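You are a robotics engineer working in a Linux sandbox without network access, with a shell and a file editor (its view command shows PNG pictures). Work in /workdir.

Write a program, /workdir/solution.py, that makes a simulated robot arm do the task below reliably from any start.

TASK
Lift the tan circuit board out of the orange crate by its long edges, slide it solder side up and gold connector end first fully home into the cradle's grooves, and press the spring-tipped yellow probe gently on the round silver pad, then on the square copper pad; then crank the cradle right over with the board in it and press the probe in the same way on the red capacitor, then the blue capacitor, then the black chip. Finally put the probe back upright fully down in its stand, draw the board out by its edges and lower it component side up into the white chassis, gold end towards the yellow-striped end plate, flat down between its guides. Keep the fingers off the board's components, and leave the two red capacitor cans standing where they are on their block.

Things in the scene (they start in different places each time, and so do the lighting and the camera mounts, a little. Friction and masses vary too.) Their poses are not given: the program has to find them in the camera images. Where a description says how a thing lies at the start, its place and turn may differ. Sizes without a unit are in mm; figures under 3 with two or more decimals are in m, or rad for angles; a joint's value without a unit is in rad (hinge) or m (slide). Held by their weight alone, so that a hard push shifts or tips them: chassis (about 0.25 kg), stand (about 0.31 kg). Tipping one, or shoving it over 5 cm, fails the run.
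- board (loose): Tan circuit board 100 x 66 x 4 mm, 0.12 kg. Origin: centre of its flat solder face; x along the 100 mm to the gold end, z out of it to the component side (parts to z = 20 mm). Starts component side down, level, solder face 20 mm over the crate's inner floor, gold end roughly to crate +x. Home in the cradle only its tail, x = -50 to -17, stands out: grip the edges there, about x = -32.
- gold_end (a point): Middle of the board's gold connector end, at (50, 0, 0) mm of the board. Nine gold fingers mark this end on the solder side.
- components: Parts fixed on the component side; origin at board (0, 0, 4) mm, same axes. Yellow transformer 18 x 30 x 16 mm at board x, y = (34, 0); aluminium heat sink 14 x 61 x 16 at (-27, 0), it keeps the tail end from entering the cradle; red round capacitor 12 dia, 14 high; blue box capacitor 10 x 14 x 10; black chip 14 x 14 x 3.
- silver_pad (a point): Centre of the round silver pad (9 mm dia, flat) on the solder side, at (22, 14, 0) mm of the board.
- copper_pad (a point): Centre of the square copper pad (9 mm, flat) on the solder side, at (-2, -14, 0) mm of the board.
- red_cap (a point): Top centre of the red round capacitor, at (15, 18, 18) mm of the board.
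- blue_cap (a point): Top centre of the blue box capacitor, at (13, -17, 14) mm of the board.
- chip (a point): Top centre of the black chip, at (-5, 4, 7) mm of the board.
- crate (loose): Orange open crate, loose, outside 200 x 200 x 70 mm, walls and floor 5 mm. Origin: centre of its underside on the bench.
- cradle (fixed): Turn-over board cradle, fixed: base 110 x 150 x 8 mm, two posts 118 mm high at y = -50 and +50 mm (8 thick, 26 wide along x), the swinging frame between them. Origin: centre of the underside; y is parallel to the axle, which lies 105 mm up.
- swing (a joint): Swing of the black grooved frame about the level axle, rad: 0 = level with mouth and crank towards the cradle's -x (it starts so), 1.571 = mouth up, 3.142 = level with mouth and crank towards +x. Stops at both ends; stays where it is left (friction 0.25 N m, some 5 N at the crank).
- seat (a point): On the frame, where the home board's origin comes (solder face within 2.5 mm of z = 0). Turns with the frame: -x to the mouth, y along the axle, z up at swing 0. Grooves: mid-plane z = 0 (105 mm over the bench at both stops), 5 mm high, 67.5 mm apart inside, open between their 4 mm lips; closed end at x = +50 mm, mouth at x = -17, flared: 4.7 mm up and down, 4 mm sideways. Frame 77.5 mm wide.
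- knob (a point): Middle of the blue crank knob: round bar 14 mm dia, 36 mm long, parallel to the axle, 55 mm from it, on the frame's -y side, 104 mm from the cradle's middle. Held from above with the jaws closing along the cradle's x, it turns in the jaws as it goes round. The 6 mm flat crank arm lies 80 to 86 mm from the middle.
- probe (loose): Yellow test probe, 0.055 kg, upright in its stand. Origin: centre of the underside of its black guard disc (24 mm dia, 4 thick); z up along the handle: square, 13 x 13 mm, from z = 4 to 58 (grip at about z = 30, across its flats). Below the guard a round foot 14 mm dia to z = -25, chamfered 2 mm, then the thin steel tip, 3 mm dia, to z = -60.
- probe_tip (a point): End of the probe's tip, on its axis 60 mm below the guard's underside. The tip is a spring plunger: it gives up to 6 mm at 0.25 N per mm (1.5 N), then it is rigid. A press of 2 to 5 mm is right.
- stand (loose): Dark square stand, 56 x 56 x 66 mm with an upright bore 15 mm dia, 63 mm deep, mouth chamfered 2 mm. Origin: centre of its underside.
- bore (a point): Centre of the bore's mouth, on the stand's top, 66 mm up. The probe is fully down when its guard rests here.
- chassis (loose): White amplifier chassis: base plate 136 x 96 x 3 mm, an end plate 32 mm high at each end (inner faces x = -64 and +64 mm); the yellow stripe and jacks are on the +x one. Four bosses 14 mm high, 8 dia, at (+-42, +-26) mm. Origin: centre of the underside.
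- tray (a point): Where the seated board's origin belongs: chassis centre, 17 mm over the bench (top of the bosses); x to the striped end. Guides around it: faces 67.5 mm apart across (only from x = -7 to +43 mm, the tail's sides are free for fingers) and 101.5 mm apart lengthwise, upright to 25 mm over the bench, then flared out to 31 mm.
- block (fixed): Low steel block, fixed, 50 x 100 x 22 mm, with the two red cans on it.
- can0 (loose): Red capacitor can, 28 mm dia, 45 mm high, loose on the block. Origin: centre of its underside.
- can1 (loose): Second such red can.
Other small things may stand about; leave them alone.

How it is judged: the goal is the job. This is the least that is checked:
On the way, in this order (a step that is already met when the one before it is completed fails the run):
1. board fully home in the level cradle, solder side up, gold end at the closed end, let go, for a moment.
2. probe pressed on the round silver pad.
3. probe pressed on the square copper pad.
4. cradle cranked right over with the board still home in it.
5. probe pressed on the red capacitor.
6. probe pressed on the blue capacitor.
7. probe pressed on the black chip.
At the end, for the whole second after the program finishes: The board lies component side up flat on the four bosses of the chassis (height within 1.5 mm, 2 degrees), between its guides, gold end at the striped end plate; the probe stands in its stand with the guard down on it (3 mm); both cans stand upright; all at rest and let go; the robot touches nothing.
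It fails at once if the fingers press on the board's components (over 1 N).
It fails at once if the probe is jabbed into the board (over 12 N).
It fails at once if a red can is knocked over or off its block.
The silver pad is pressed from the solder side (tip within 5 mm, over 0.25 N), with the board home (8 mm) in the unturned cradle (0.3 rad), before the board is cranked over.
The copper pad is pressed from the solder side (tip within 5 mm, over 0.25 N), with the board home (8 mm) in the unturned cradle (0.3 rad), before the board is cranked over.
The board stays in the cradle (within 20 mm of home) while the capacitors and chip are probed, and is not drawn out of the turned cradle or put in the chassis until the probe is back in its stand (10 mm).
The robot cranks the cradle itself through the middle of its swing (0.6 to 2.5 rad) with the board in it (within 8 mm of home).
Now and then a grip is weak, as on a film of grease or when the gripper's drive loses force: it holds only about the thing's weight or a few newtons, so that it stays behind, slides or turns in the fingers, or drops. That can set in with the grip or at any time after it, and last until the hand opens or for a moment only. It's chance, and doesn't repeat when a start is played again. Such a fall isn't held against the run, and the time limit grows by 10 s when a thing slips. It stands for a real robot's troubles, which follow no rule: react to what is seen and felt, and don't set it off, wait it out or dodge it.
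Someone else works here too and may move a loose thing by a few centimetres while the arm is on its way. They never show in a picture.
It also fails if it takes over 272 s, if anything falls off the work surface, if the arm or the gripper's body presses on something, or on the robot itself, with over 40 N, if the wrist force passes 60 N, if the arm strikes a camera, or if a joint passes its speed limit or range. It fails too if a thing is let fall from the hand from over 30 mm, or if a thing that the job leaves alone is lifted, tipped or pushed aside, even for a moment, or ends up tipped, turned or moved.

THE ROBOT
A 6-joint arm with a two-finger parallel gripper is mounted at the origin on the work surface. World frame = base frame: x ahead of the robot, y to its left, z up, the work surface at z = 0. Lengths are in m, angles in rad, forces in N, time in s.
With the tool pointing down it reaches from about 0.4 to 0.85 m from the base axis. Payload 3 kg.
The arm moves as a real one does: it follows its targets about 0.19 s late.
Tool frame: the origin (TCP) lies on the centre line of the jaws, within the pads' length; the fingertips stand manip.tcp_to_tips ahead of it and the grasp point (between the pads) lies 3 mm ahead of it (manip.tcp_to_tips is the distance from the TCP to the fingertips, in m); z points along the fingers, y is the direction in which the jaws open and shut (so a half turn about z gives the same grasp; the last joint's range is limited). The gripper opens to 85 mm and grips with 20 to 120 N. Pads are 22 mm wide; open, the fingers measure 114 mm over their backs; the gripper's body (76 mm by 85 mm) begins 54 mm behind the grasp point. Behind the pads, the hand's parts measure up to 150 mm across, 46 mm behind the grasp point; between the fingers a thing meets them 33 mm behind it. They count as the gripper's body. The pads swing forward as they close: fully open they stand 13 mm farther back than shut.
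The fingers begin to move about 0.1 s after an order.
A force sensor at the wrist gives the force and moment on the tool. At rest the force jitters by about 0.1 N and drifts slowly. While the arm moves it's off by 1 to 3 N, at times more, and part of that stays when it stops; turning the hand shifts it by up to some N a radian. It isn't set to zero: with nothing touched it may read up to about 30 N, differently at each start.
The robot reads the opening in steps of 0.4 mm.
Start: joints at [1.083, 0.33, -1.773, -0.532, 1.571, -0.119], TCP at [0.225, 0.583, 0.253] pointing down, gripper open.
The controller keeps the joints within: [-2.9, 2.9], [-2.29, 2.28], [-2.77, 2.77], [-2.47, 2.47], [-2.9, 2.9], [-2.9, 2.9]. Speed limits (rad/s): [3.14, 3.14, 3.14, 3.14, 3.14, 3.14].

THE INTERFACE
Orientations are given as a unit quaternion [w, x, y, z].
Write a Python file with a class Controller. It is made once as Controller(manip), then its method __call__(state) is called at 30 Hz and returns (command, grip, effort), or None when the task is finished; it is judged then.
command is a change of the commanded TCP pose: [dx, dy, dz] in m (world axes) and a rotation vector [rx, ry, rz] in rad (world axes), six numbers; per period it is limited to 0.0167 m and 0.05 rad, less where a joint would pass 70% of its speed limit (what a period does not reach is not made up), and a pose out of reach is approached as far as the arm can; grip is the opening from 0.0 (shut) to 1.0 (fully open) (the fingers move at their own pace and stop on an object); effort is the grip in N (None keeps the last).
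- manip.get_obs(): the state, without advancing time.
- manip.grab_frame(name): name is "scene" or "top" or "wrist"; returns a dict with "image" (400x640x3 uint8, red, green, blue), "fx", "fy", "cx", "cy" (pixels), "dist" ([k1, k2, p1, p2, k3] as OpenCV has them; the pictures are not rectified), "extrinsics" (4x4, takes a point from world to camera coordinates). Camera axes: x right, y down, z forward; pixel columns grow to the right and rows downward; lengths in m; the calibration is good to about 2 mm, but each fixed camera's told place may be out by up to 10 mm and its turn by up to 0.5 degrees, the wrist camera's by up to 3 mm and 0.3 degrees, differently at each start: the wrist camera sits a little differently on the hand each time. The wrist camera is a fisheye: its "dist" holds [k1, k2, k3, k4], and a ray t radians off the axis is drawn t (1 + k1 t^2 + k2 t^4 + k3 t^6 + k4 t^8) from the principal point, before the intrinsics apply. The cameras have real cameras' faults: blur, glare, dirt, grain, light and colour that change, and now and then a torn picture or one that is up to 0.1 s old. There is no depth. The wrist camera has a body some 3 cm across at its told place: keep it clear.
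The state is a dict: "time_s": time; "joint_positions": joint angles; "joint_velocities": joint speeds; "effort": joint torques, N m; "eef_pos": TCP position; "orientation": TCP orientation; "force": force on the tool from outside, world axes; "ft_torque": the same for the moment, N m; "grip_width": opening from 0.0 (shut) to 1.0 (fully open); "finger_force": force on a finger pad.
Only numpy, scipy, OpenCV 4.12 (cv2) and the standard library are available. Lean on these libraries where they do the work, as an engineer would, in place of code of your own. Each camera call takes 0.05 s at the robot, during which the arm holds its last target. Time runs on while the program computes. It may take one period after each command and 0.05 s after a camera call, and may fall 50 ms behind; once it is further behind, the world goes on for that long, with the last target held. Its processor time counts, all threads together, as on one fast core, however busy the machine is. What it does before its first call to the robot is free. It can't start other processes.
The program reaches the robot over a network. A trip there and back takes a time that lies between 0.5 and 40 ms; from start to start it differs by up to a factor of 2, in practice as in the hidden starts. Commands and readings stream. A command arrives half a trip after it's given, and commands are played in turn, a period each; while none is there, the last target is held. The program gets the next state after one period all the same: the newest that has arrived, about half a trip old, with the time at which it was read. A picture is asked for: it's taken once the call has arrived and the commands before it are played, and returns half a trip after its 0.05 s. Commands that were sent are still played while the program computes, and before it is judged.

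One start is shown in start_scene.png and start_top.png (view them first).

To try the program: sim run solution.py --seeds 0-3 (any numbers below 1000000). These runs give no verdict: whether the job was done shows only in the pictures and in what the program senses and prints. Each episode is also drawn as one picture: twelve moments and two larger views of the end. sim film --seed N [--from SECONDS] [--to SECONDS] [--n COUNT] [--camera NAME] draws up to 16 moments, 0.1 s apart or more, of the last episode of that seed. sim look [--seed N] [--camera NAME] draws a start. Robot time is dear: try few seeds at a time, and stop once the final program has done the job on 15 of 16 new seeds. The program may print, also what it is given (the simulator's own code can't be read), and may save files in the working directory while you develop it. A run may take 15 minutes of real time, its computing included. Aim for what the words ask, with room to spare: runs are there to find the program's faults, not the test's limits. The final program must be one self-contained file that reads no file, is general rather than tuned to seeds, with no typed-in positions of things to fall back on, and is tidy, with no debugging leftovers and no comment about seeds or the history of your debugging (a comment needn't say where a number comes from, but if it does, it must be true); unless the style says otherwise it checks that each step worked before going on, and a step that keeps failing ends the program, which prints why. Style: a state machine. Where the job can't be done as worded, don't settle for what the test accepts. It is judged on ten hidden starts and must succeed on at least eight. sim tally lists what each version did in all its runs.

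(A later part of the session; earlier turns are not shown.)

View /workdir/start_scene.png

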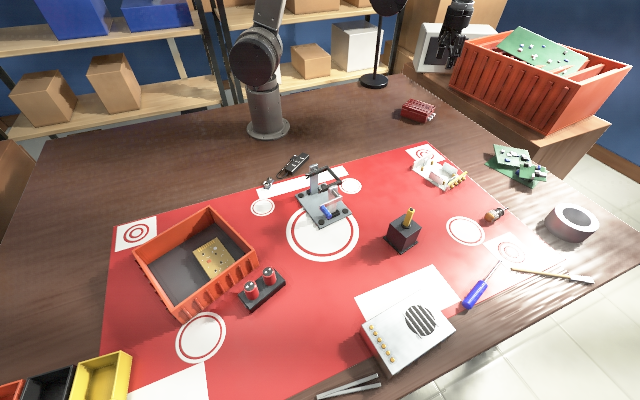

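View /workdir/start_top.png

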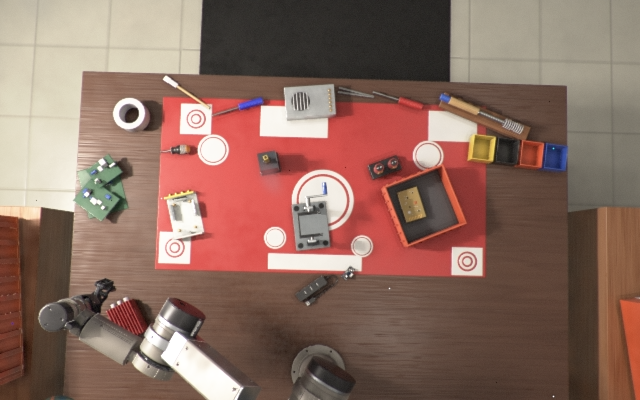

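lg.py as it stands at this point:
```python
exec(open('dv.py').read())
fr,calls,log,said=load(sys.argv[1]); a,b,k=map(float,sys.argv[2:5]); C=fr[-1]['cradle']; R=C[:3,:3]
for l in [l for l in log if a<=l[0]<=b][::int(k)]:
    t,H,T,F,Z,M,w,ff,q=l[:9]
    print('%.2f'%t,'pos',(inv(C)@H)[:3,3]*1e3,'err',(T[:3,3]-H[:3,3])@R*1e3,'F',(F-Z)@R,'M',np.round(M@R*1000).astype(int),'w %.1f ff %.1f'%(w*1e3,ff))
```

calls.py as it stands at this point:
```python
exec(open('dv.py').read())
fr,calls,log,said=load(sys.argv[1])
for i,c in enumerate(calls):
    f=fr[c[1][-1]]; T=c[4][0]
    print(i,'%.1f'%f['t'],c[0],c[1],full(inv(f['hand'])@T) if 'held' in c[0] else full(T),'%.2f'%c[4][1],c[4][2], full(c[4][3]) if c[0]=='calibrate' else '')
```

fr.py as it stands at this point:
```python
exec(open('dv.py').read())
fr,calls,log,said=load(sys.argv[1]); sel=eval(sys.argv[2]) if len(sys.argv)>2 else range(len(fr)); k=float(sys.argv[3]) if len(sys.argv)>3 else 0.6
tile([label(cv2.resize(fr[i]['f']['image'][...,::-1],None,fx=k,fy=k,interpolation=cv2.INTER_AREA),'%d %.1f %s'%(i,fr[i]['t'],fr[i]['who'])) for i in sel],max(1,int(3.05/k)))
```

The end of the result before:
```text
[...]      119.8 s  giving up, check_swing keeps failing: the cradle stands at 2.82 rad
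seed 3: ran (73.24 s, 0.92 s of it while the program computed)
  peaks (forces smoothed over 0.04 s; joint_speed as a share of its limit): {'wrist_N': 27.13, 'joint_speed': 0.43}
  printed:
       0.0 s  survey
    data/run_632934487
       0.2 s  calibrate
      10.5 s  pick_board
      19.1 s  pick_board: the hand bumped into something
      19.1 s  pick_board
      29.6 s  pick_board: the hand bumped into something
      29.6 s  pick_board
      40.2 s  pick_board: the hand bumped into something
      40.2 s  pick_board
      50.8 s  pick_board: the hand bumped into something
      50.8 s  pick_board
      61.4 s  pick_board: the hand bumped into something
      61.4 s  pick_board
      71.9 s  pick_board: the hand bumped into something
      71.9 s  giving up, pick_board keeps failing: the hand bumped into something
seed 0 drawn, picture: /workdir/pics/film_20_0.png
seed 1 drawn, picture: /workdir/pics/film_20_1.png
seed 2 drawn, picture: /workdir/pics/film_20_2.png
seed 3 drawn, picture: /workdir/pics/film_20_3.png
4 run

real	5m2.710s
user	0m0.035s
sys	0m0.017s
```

```bash
cd /workdir; python3 lg.py 632344932 57.8 62 3; echo; python3 lg.py 632344932 69.5 76 5; echo;  python3 lg.py 632327329 59.3 61.4 2; echo; python3 lg.py 632934487 17.5 19.1 3; python3 calls.py 633275972 | head -24; python3 calls.py 632344932 | tail -12; python3 fr.py 632934487 'range(4,7)' 1; cp m.png m2.png;  python3 fr.py 633275972 'range(4,29)'
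```

View /workdir/m2.png

View /workdir/m.png

```text
57.81 pos [ -54.95 -103.88  120.89] err [ -0.05  -0.12 -13.02] F [ 0.09 -0.72 -0.01] M [ 102   45 -226] w 40.2 ff 0.0
57.91 pos [ -54.95 -103.84  114.27] err [-0.05 -0.16 -9.08] F [ 0.38 -0.24 -0.13] M [  97   51 -229] w 40.2 ff 0.0
58.01 pos [ -54.95 -103.82  109.2 ] err [-0.05 -0.18 -4.2 ] F [ 0.54  0.79 -1.11] M [  98   47 -230] w 40.2 ff 0.0
58.11 pos [ -54.95 -103.81  106.39] err [-0.05 -0.19 -1.39] F [-0.36  0.26 -0.28] M [ 105   59 -224] w 40.2 ff 0.0
58.21 pos [ -54.95 -103.86  105.4 ] err [-0.05 -0.14 -0.4 ] F [ 0.14  0.15 -0.36] M [  99   50 -231] w 40.2 ff 0.0
58.31 pos [ -54.96 -103.89  105.12] err [-0.04 -0.11 -0.12] F [ 0.17 -0.01 -0.35] M [  93   54 -231] w 40.2 ff 0.0
58.41 pos [ -54.95 -103.89  105.02] err [-0.05 -0.11 -0.02] F [ 0.04 -0.23  0.09] M [ 111   43 -233] w 40.2 ff 0.0
58.51 pos [ -54.94 -103.89  104.98] err [-0.06 -0.11  0.02] F [-0.11  0.08  0.05] M [ 101   50 -223] w 32.9 ff 0.0
58.61 pos [ -54.94 -103.87  104.94] err [-0.06 -0.13  0.06] F [-0.04 -0.2   0.09] M [ 107   66 -227] w 17.9 ff 0.0
58.71 pos [ -54.03 -103.88  104.99] err [-0.97 -0.12  0.01] F [-1.41 -2.32  3.19] M [-209  283 -263] w 13.2 ff 25.1
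58.81 pos [ -54.04 -103.89  104.99] err [-0.96 -0.13  0.04] F [-0.23 -1.45  3.07] M [-104   70 -247] w 13.2 ff 25.1
58.91 pos [ -54.04 -103.88  104.98] err [-0.96 -0.15  0.1 ] F [-0.25 -1.54  3.04] M [-106   95 -231] w 13.2 ff 25.1
59.01 pos [ -54.05 -103.88  104.99] err [-0.95 -0.17  0.13] F [ 0.15 -1.45  2.83] M [-109    0 -256] w 13.2 ff 25.1
59.11 pos [ -54.08 -103.88  104.98] err [-0.91 -0.2   0.18] F [ 1.89 -1.3   3.05] M [ -77 -339 -229] w 13.2 ff 25.2
59.21 pos [ -54.11 -103.88  104.99] err [-0.82 -0.22  0.23] F [ 4.46 -1.04  3.23] M [ -39 -736 -267] w 13.2 ff 25.2
59.31 pos [ -54.13 -103.88  104.98] err [-0.74 -0.24  0.28] F [ 5.   -1.06  3.18] M [ -25 -847 -268] w 13.2 ff 25.2
59.41 pos [ -54.15 -103.87  104.98] err [-0.62 -0.26  0.33] F [ 6.65 -0.77  3.31] M [   -2 -1135  -272] w 13.2 ff 25.2
59.51 pos [ -54.15 -103.86  104.97] err [-0.52 -0.27  0.39] F [ 6.74 -0.83  3.42] M [    5 -1142  -271] w 13.2 ff 25.2
59.61 pos [ -54.16 -103.87  104.98] err [-0.4  -0.28  0.44] F [ 6.73 -0.85  3.35] M [    4 -1119  -259] w 13.2 ff 25.2
59.71 pos [ -54.15 -103.87  104.98] err [-0.27 -0.3   0.65] F [ 6.67 -0.83  3.38] M [    9 -1135  -263] w 13.2 ff 25.2
59.81 pos [ -54.15 -103.87  104.98] err [-0.14 -0.31  1.28] F [ 6.63 -0.85  3.29] M [   10 -1148  -254] w 13.2 ff 25.2
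59.91 pos [ -54.15 -103.87  104.98] err [ 0.01 -0.33  2.32] F [ 6.54 -0.87  3.31] M [   12 -1133  -245] w 13.2 ff 25.2
60.01 pos [ -54.16 -103.78  105.  ] err [ 0.21 -0.46  3.7 ] F [ 6.21 -8.39  1.28] M [-1346 -1063  -260] w 13.2 ff 25.0
60.11 pos [ -54.18 -103.73  105.53] err [ 0.51 -0.82  4.93] F [  5.63 -14.5   -7.18] M [-2477  -868  -266] w 13.2 ff 24.2
60.21 pos [ -54.19 -103.72  106.54] err [ 0.89 -1.15  6.02] F [  5.16 -15.24  -9.56] M [-2577  -692  -267] w 13.2 ff 24.0
60.31 pos [ -54.18 -103.71  107.77] err [ 1.42 -1.51  7.19] F [  6.09 -14.65 -11.64] M [-2406  -788  -255] w 13.2 ff 23.8
60.41 pos [ -54.15 -103.72  109.35] err [ 2.14 -1.8   8.27] F [  8.57 -11.59 -12.46] M [-1943 -1154  -215] w 13.2 ff 23.6
60.51 pos [ -54.04 -103.65  111.11] err [ 3.09 -2.1   9.39] F [ 12.84  -8.34 -13.78] M [-1392 -1966  -287] w 13.2 ff 23.6
60.61 pos [ -53.89 -103.63  113.17] err [ 4.43 -2.28 10.35] F [ 23.26  -5.54 -13.65] M [ -947 -3737  -318] w 13.2 ff 24.1
60.71 pos [ -53.31 -103.66  115.59] err [ 5.68 -2.38 11.05] F [ 17.19  -4.51 -14.93] M [ -735 -2538  -276] w 13.2 ff 23.9
60.81 pos [ -52.62 -103.69  118.25] err [ 7.   -2.41 11.67] F [  8.7   -0.91 -13.36] M [ -110 -1298  -221] w 13.2 ff 23.8
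60.91 pos [ -51.83 -103.75  121.19] err [ 8.41 -2.33 12.11] F [  5.3    1.62 -12.89] M [ 359 -575 -191] w 13.2 ff 23.6
61.01 pos [ -50.77 -103.85  124.47] err [ 9.87 -2.16 12.24] F [ -0.37   6.66 -11.63] M [1248  310 -174] w 13.2 ff 23.5
61.11 pos [ -49.34 -103.96  128.22] err [11.24 -1.81 11.91] F [-3.45 12.4  -8.63] M [2183  901 -221] w 13.2 ff 23.5
61.21 pos [ -47.73 -104.02  131.8 ] err [12.76 -1.45 11.67] F [-8.1  14.15 -6.01] M [2524 1704 -229] w 13.2 ff 23.6
61.31 pos [ -45.84 -104.06  135.45] err [14.31 -1.08 11.26] F [-12.48  15.03  -3.25] M [2791 2322 -226] w 13.2 ff 23.7
61.41 pos [ -43.62 -104.1   139.16] err [15.86 -0.67 10.61] F [-14.89  16.92  -0.75] M [3069 2922 -236] w 13.2 ff 23.8
61.51 pos [ -41.08 -104.16  142.86] err [17.39 -0.21  9.75] F [-19.59  18.16   3.29] M [3400 3520 -247] w 13.2 ff 24.1
61.61 pos [ -38.16 -104.21  146.48] err [18.82  0.3   8.72] F [-22.29  20.71   8.  ] M [3840 4106 -245] w 13.2 ff 24.4
61.71 pos [ -34.89 -104.27  149.98] err [20.15  0.88  7.52] F [-25.02  22.52  12.7 ] M [4325 4664 -278] w 13.2 ff 24.8
61.81 pos [ -31.21 -104.33  153.37] err [-1.28  0.01 -1.1 ] F [-27.28  24.92  19.36] M [4844 5139 -295] w 13.2 ff 25.2
61.91 pos [ -29.16 -104.33  154.75] err [-3.33  0.01 -2.48] F [1.96 0.32 1.36] M [ 100   -1 -219] w 15.7 ff 0.3

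69.52 pos [ -30.6  -103.95  150.62] err [-0.04 -0.05  0.06] F [-0.02  0.1   0.  ] M [  84   67 -220] w 28.1 ff 0.0
69.68 pos [ -30.43 -103.92  150.53] err [-0.2  -0.08  0.14] F [ 3.58 -1.94 -1.87] M [-256 -564 -279] w 13.2 ff 25.4
69.85 pos [ -30.43 -103.91  150.53] err [-0.15 -0.13  0.11] F [ 3.03 -2.16 -2.22] M [-285 -440 -265] w 13.2 ff 25.3
70.02 pos [ -30.42 -103.92  150.56] err [-0.08 -0.17  0.03] F [ 3.09 -2.09 -2.09] M [-279 -420 -265] w 13.2 ff 25.3
70.18 pos [ -30.42 -103.92  150.54] err [-0.01 -0.23 -0.01] F [ 2.97 -2.22 -2.17] M [-277 -441 -256] w 13.2 ff 25.3
70.35 pos [ -30.42 -103.92  150.51] err [ 0.07 -0.28 -0.03] F [ 2.75 -1.22 -0.41] M [-166 -430 -281] w 13.2 ff 25.4
70.52 pos [ -30.45 -104.03  150.32] err [ 0.45 -0.03  0.52] F [-0.01  6.59  5.95] M [1238   74 -257] w 13.2 ff 26.1
70.68 pos [ -30.45 -104.03  150.31] err [1.97 0.19 1.7 ] F [-0.03  6.45  6.09] M [1233   56 -268] w 13.2 ff 26.1
70.85 pos [ -30.3  -104.09  150.39] err [4.53 0.57 3.35] F [-8.07 11.2   1.45] M [2070 1513 -217] w 13.2 ff 25.7
71.02 pos [ -29.63 -104.18  150.69] err [7.65 1.19 5.21] F [-14.19  17.46   7.31] M [3173 2655 -205] w 13.2 ff 26.3
71.18 pos [ -28.35 -104.19  151.44] err [11.13  1.87  7.03] F [-22.22  14.    13.19] M [2542 4043 -169] w 13.2 ff 27.1
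71.35 pos [ -24.24 -104.24  154.36] err [12.83  2.4   6.4 ] F [-21.28  11.33  16.38] M [2006 4044 -264] w 13.2 ff 27.0
71.52 pos [ -18.77 -104.29  157.5 ] err [14.1   2.87  5.03] F [-20.45  11.69  21.44] M [2218 4132 -282] w 13.2 ff 27.2
71.68 pos [ -11.79 -104.18  159.38] err [14.57  2.9   3.83] F [-15.61  -4.27  12.55] M [-544 3013 -215] w 13.2 ff 26.3
71.85 pos [  -4.21 -104.15  160.79] err [14.83  2.71  1.75] F [-13.32  -2.02  15.5 ] M [ -80 2756 -201] w 13.2 ff 26.5
72.02 pos [   4.   -104.07  162.34] err [14.49  2.58 -1.78] F [-9.78 -5.48  0.16] M [-709 1960 -199] w 13.2 ff 24.3
72.18 pos [  12.03 -104.12  162.22] err [13.88  2.44 -5.2 ] F [-9.1  -2.38  5.58] M [-302 1974 -212] w 13.2 ff 24.3
72.35 pos [  19.67 -104.03  159.72] err [13.12  2.21 -7.12] F [ -8.56 -10.77   7.6 ] M [-1684  1772  -267] w 13.2 ff 24.7
72.52 pos [  26.69 -104.05  155.68] err [12.09  1.91 -8.36] F [-7.36 -8.63  8.06] M [-1495  1630  -299] w 13.2 ff 25.3
72.68 pos [  33.24 -104.1   150.6 ] err [10.52  1.71 -9.08] F [-5.23 -7.21  8.72] M [-1105  1279  -294] w 13.2 ff 26.0
72.85 pos [  38.94 -104.16  144.91] err [ 8.75  1.58 -9.36] F [-2.92 -4.72 10.92] M [-719  890 -284] w 13.2 ff 26.6
73.02 pos [  43.65 -104.2   138.95] err [ 6.91  1.5  -9.23] F [-1.42 -3.85 10.26] M [-578  662 -278] w 13.2 ff 27.1
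73.18 pos [  47.32 -104.19  133.06] err [ 5.2   1.35 -8.71] F [ 0.88 -4.94 10.6 ] M [-823  279 -298] w 13.2 ff 27.6
73.35 pos [  50.07 -104.2   127.55] err [ 3.71  1.21 -7.81] F [ 2.27 -4.42 10.79] M [-610  -13 -301] w 13.2 ff 28.1
73.52 pos [  52.02 -104.24  122.67] err [ 2.47  1.15 -6.55] F [ 2.03 -2.51 10.03] M [-318   -9 -295] w 13.2 ff 28.4
73.68 pos [  53.26 -104.3   118.76] err [ 1.62  1.21 -5.05] F [ 3.36  1.4  10.07] M [ 306 -237 -284] w 13.2 ff 28.7
73.85 pos [  54.   -104.36  115.97] err [ 1.06  1.36 -3.31] F [3.27 4.49 9.96] M [ 853 -213 -270] w 13.2 ff 28.9
74.02 pos [  54.31 -104.39  114.77] err [ 0.87  1.6  -2.14] F [1.57 8.17 8.17] M [1479   80 -253] w 13.2 ff 28.7
74.18 pos [  54.33 -104.42  114.8 ] err [ 0.88  1.99 -2.55] F [-0.26 11.51  5.96] M [2033  377 -245] w 13.2 ff 28.6
74.35 pos [  54.54 -104.42  113.48] err [ 0.67  2.44 -3.2 ] F [3.95 9.15 9.35] M [1501 -240 -240] w 13.2 ff 29.0
74.52 pos [  54.93 -104.48  111.55] err [ 0.42  2.85 -3.23] F [ 2.22 14.35  9.64] M [2437  -51 -246] w 13.2 ff 29.2
74.68 pos [  55.08 -104.55  110.71] err [ 0.3   3.63 -4.36] F [ 0.68 18.26  9.52] M [3196  220 -219] w 13.2 ff 29.2
74.85 pos [  55.21 -104.52  109.94] err [ 0.23  4.19 -5.55] F [ 2.17 13.16  9.33] M [2290   -4 -199] w 13.2 ff 29.2
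75.02 pos [  55.36 -104.48  108.89] err [ 0.18  4.54 -6.47] F [3.75 8.47 9.38] M [1446 -269 -208] w 13.2 ff 29.3
75.18 pos [  55.53 -104.43  107.49] err [ 0.15  4.7  -7.03] F [4.7  4.4  9.45] M [ 855 -463 -219] w 13.2 ff 29.4
75.35 pos [  55.71 -104.39  105.82] err [ 0.13  4.76 -7.33] F [5.17 2.56 9.38] M [ 508 -551 -244] w 13.2 ff 29.5
75.52 pos [  55.85 -104.37  103.99] err [ 0.15  4.8  -7.46] F [5.32 1.7  9.82] M [ 307 -558 -258] w 13.2 ff 29.7
75.68 pos [  55.97 -104.35  102.06] err [ 0.19  4.81 -7.49] F [5.28 0.6  9.17] M [ 220 -488 -285] w 13.2 ff 29.8
75.85 pos [  56.03 -104.35  100.09] err [ 0.27  4.82 -7.49] F [4.27 0.98 9.45] M [ 206 -341 -255] w 13.2 ff 29.9

59.33 pos [ -55.35 -104.    104.83] err [ 0.35 -0.    0.17] F [-0.04 -0.02  0.14] M [ -24 -406    0] w 28.1 ff 0.0
59.39 pos [ -55.34 -103.98  104.82] err [ 0.34 -0.02  0.18] F [0.01 0.05 0.09] M [ -26 -422    0] w 17.9 ff 0.0
59.46 pos [ -53.98 -104.06  104.76] err [-1.02  0.06  0.24] F [18.9   7.82 10.26] M [ 1375 -3719    24] w 13.2 ff 25.6
59.52 pos [ -54.03 -104.05  104.76] err [-0.97  0.05  0.24] F [18.74  8.85 10.12] M [ 1425 -3852    39] w 13.2 ff 25.6
59.59 pos [ -53.99 -104.06  104.77] err [-0.83  0.15  0.33] F [17.09  8.18  9.37] M [ 1379 -3423    29] w 13.2 ff 25.4
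59.66 pos [ -53.99 -104.07  104.77] err [-0.66  0.23  0.42] F [16.96  8.13  9.38] M [ 1373 -3413    37] w 13.2 ff 25.4
59.73 pos [ -53.99 -104.06  104.77] err [-0.49  0.31  0.51] F [17.22  8.35  9.28] M [ 1387 -3457    26] w 13.2 ff 25.4
59.79 pos [ -53.98 -104.07  104.78] err [-0.33  0.4   0.59] F [17.23  8.29  9.26] M [ 1392 -3459    28] w 13.2 ff 25.4
59.86 pos [ -53.98 -104.06  104.77] err [-0.15  0.48  0.7 ] F [17.26  8.15  9.39] M [ 1384 -3474    19] w 13.2 ff 25.4
59.92 pos [ -53.99 -104.06  104.77] err [0.02 0.56 0.79] F [17.23  8.25  9.28] M [ 1397 -3464    22] w 13.2 ff 25.4
59.99 pos [ -53.99 -103.99  104.71] err [0.19 0.53 0.96] F [15.9   1.67 12.01] M [  251 -3232    15] w 13.2 ff 25.6
60.06 pos [ -53.99 -103.99  104.71] err [0.35 0.55 1.08] F [16.06  1.84 12.17] M [  249 -3235    63] w 13.2 ff 25.6
60.12 pos [ -54.   -104.    104.72] err [0.52 0.58 1.19] F [16.03  1.87 12.14] M [  250 -3234    39] w 13.2 ff 25.6
60.19 pos [ -53.99 -104.    104.72] err [0.67 0.59 1.32] F [15.96  1.76 12.16] M [  250 -3229    34] w 13.2 ff 25.6
60.26 pos [ -54.   -104.01  104.74] err [0.84 0.62 1.42] F [15.97  1.91 12.08] M [  257 -3219    38] w 13.2 ff 25.6
60.33 pos [ -53.99 -104.    104.72] err [0.99 0.63 1.56] F [16.08  1.86 12.25] M [  258 -3249    39] w 13.2 ff 25.6
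60.39 pos [ -53.99 -104.    104.72] err [1.19 0.66 1.71] F [16.03  1.7  12.23] M [  254 -3243    57] w 13.2 ff 25.6
60.46 pos [ -53.99 -104.    104.72] err [1.43 0.68 1.81] F [15.99  1.8  12.26] M [  275 -3223    77] w 13.2 ff 25.6
60.52 pos [ -53.99 -104.    104.72] err [1.68 0.72 2.09] F [15.9   1.86 12.24] M [  273 -3234    65] w 13.2 ff 25.6
60.59 pos [ -53.98 -104.    104.72] err [1.91 0.73 2.56] F [16.02  1.81 12.25] M [  261 -3228    69] w 13.2 ff 25.6
60.66 pos [ -54.   -103.94  104.68] err [2.17 0.69 3.23] F [14.93 -3.94 14.88] M [ -746 -3056    41] w 13.2 ff 25.8
60.73 pos [ -53.99 -103.93  104.67] err [2.41 0.61 4.06] F [14.78 -4.44 14.77] M [ -824 -3012    89] w 13.2 ff 25.8
60.79 pos [ -53.99 -103.93  104.67] err [2.67 0.55 5.03] F [14.79 -4.38 14.67] M [ -806 -3022    99] w 13.2 ff 25.8
60.86 pos [ -53.99 -103.94  104.67] err [2.96 0.48 6.16] F [14.8  -4.37 14.68] M [ -810 -3030    88] w 13.2 ff 25.8
60.92 pos [ -53.99 -103.93  104.89] err [3.28 0.41 7.22] F [14.74 -5.21  2.1 ] M [ -957 -2994    58] w 13.2 ff 24.6
60.99 pos [ -54.   -103.94  105.14] err [3.69 0.35 8.39] F [14.93 -3.62 -5.78] M [ -737 -2985   105] w 13.2 ff 23.9
61.06 pos [ -54.   -103.83  105.75] err [4.14 0.09 9.33] F [ 12.57 -14.73  -7.61] M [-2607 -2524    70] w 13.2 ff 23.7
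61.12 pos [ -54.   -103.75  106.74] err [ 4.65 -0.27 10.01] F [ 11.54 -20.89 -10.13] M [-3628 -2224    32] w 13.2 ff 23.4
61.19 pos [ -53.97 -103.58  107.78] err [ 5.21 -0.82 10.76] F [ 11.22 -27.05 -11.16] M [-4754 -2098   -79] w 13.2 ff 23.4
61.26 pos [ -53.93 -103.39  108.95] err [0. 0. 0.] F [ 12.33 -32.47 -11.88] M [-5653 -2184   -65] w 13.2 ff 23.4
61.33 pos [ -53.74 -103.19  110.14] err [-0.19 -0.2  -1.19] F [  5.6  -34.92 -10.04] M [-6134 -1101     8] w 13.2 ff 23.3
61.39 pos [ -53.94 -102.96  109.96] err [ 0.01 -0.43 -1.01] F [ 0.84  0.93 -1.6 ] M [ -47 -468    4] w 15.7 ff 0.0

17.50 pos [ 279.68 -114.21   77.43] err [-0.1   0.25 -2.2 ] F [ 0.35  0.08 -0.62] M [-82   5  -6] w 78.2 ff 0.0
17.60 pos [ 279.6  -114.19   75.94] err [-0.03  0.23 -0.71] F [ 0.85 -0.04  0.06] M [-82  -2 -22] w 78.2 ff 0.0
17.70 pos [ 279.53 -114.14   75.43] err [ 0.04  0.18 -0.19] F [ 0.74 -0.44  0.27] M [-92   2  -8] w 78.2 ff 0.0
17.80 pos [ 279.69 -113.96   75.21] err [-0.12 -0.    0.03] F [ 0.71 -0.1   0.28] M [-95 -12  -5] w 78.2 ff 0.0
17.97 pos [ 279.61 -113.89   75.03] err [-0.03 -0.05 -0.55] F [-0.17  0.04  0.04] M [-87  -1 -12] w 78.2 ff 0.0
18.07 pos [ 279.61 -113.89   74.89] err [ 0.02  0.03 -4.01] F [-0.27  0.22  0.23] M [-95  21  -2] w 78.2 ff 0.0
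18.17 pos [ 279.62 -113.9    73.67] err [ 0.08  0.17 -8.59] F [-1.02 -0.34  0.28] M [-114   -1   -1] w 78.2 ff 0.0
18.27 pos [ 279.6  -113.88   70.35] err [  0.19   0.3  -12.46] F [ 0.7  -0.29 -0.23] M [-104   -1  -20] w 78.2 ff 0.0
18.37 pos [ 279.6  -113.85   65.05] err [  0.29   0.44 -14.9 ] F [0.31 0.68 0.38] M [-97  -1   5] w 78.2 ff 0.0
18.47 pos [ 279.5  -113.68   58.21] err [  0.48   0.43 -15.53] F [ 0.61  0.65 -0.01] M [-94 -16  -7] w 78.2 ff 0.0
18.57 pos [ 279.29 -113.32   50.55] err [  0.77   0.21 -14.23] F [ 0.28 -0.57  0.37] M [-94   1 -10] w 78.2 ff 0.0
18.67 pos [ 279.2  -113.13   43.25] err [  0.92   0.13 -11.35] F [0.33 0.87 0.21] M [-84   7  -6] w 78.2 ff 0.0
18.77 pos [ 280.51 -114.21   39.27] err [-0.68  0.85  1.45] F [-4.66  5.11 24.6 ] M [ 530 -802  246] w 78.2 ff 12.0
18.87 pos [ 281.27 -114.96   38.96] err [-1.45  1.6   5.71] F [-5.02  4.03 25.4 ] M [ 437 -869  223] w 78.2 ff 12.2
18.97 pos [ 281.03 -114.41   40.01] err [-1.21  1.04  8.62] F [-0.25 -1.27  3.69] M [-290 -141  -89] w 78.2 ff 1.5
19.07 pos [ 280.61 -113.65   42.34] err [-0.79  0.28  8.13] F [-0.3  -0.23 -0.15] M [-78  -1  -7] w 78.2 ff 0.0
0 10.8 fit [1, 2, 3] (600.6 -21.4 0.0 r [  0.    0.  102.6]) 0.93 464 
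1 12.7 fit [4] (446.2 -296.7 25.0 r [180.     0.    35.22]) 1.00 102 
2 12.7 fit [4] (446.3 -296.7 25.0 r [180.     0.    35.23]) 0.99 129 
3 17.6 fit [5] (446.7 -296.0 25.0 r [180.     0.    35.17]) 1.00 157 
4 17.6 fit [5] (446.7 -296.0 25.0 r [180.     0.    35.16]) 0.85 165 
5 21.2 fit [6] (448.2 -295.4 31.6 r [179.76   7.44  35.25]) 0.81 167 
6 24.4 fit [7] (447.9 -297.0 25.0 r [180.     0.    35.05]) 1.00 102 
7 24.4 fit [7] (447.9 -297.0 25.0 r [180.     0.    35.08]) 0.98 128 
8 25.9 fit [8] (448.5 -296.4 25.0 r [180.     0.    35.03]) 1.00 157 
9 25.9 fit [8] (448.5 -296.4 25.0 r [180.     0.    35.03]) 0.85 165 
10 28.5 fit [9] (449.0 -296.4 37.2 r [-179.75    4.75   35.19]) 0.80 162 
11 31.8 fit [10] (448.6 -298.0 25.0 r [180.     0.    35.02]) 1.00 102 
12 31.8 fit [10] (448.6 -298.0 25.0 r [180.     0.    35.04]) 0.98 128 
13 33.4 fit [11] (449.1 -297.4 25.0 r [180.     0.    34.99]) 1.00 157 
14 33.4 fit [11] (449.1 -297.4 25.0 r [180.     0.    34.99]) 0.84 163 
15 37.1 fit [12] (450.2 -297.3 41.3 r [179.86   0.89  35.3 ]) 0.80 165 
16 40.2 fit [13] (620.2 -107.2 222.3 r [-179.7     0.36  102.76]) 0.91 186 
17 41.6 fit [14] (620.3 -106.8 107.3 r [-179.82    0.4   102.73]) 0.94 192 
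18 43.2 fit [15] (613.5 -76.8 107.4 r [-179.79   -0.09  102.66]) 0.94 153 
19 47.0 fit [16] (604.2 -37.8 107.0 r [-180.      0.    102.67]) 0.93 84 
20 47.0 fit [16] (605.3 -42.2 107.0 r [180.     0.   102.56]) 0.52 61 
21 47.0 fit [16] (607.4 -51.2 107.0 r [180.     0.   102.33]) 0.25 31 
22 47.0 fit [16] (610.2 -64.3 107.0 r [-180.      0.    102.94]) 0.24 31 
23 47.0 fit [16] (610.8 -66.7 107.0 r [180.     0.   102.43]) 0.23 31 
133 102.4 fit [32] (568.4 85.5 103.0 r [  0.    0.  -95.7]) 0.82 89 
134 102.4 fit [32] (569.1 92.1 103.0 r [ -0.     0.   -95.84]) 0.36 52 
135 102.4 fit [32] (569.9 98.2 103.0 r [ -0.    0.  -95.9]) 0.13 19 
136 102.4 fit [32] (573.4 112.8 103.0 r [ -0.     0.   -95.92]) 0.19 28 
137 102.4 fit [32] (572.8 118.6 103.0 r [ -0.     0.   -95.63]) 0.16 26 
138 102.4 fit [32] (572.5 123.2 103.0 r [  0.     0.   -95.57]) 0.17 27 
139 106.9 fit [33] (568.4 85.5 103.0 r [ -0.     0.   -95.68]) 0.83 91 
140 106.9 fit [33] (569.1 92.1 103.0 r [  0.     0.   -95.84]) 0.35 50 
141 106.9 fit [33] (572.2 103.3 103.0 r [ -0.     0.   -96.38]) 0.17 25 
142 106.9 fit [33] (573.4 112.8 103.0 r [  0.     0.   -95.83]) 0.19 29 
143 106.9 fit [33] (572.8 118.8 103.0 r [ -0.     0.   -95.57]) 0.17 28 
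144 106.9 fit [33] (574.2 122.6 103.0 r [ -0.     0.   -95.33]) 0.19 30
```

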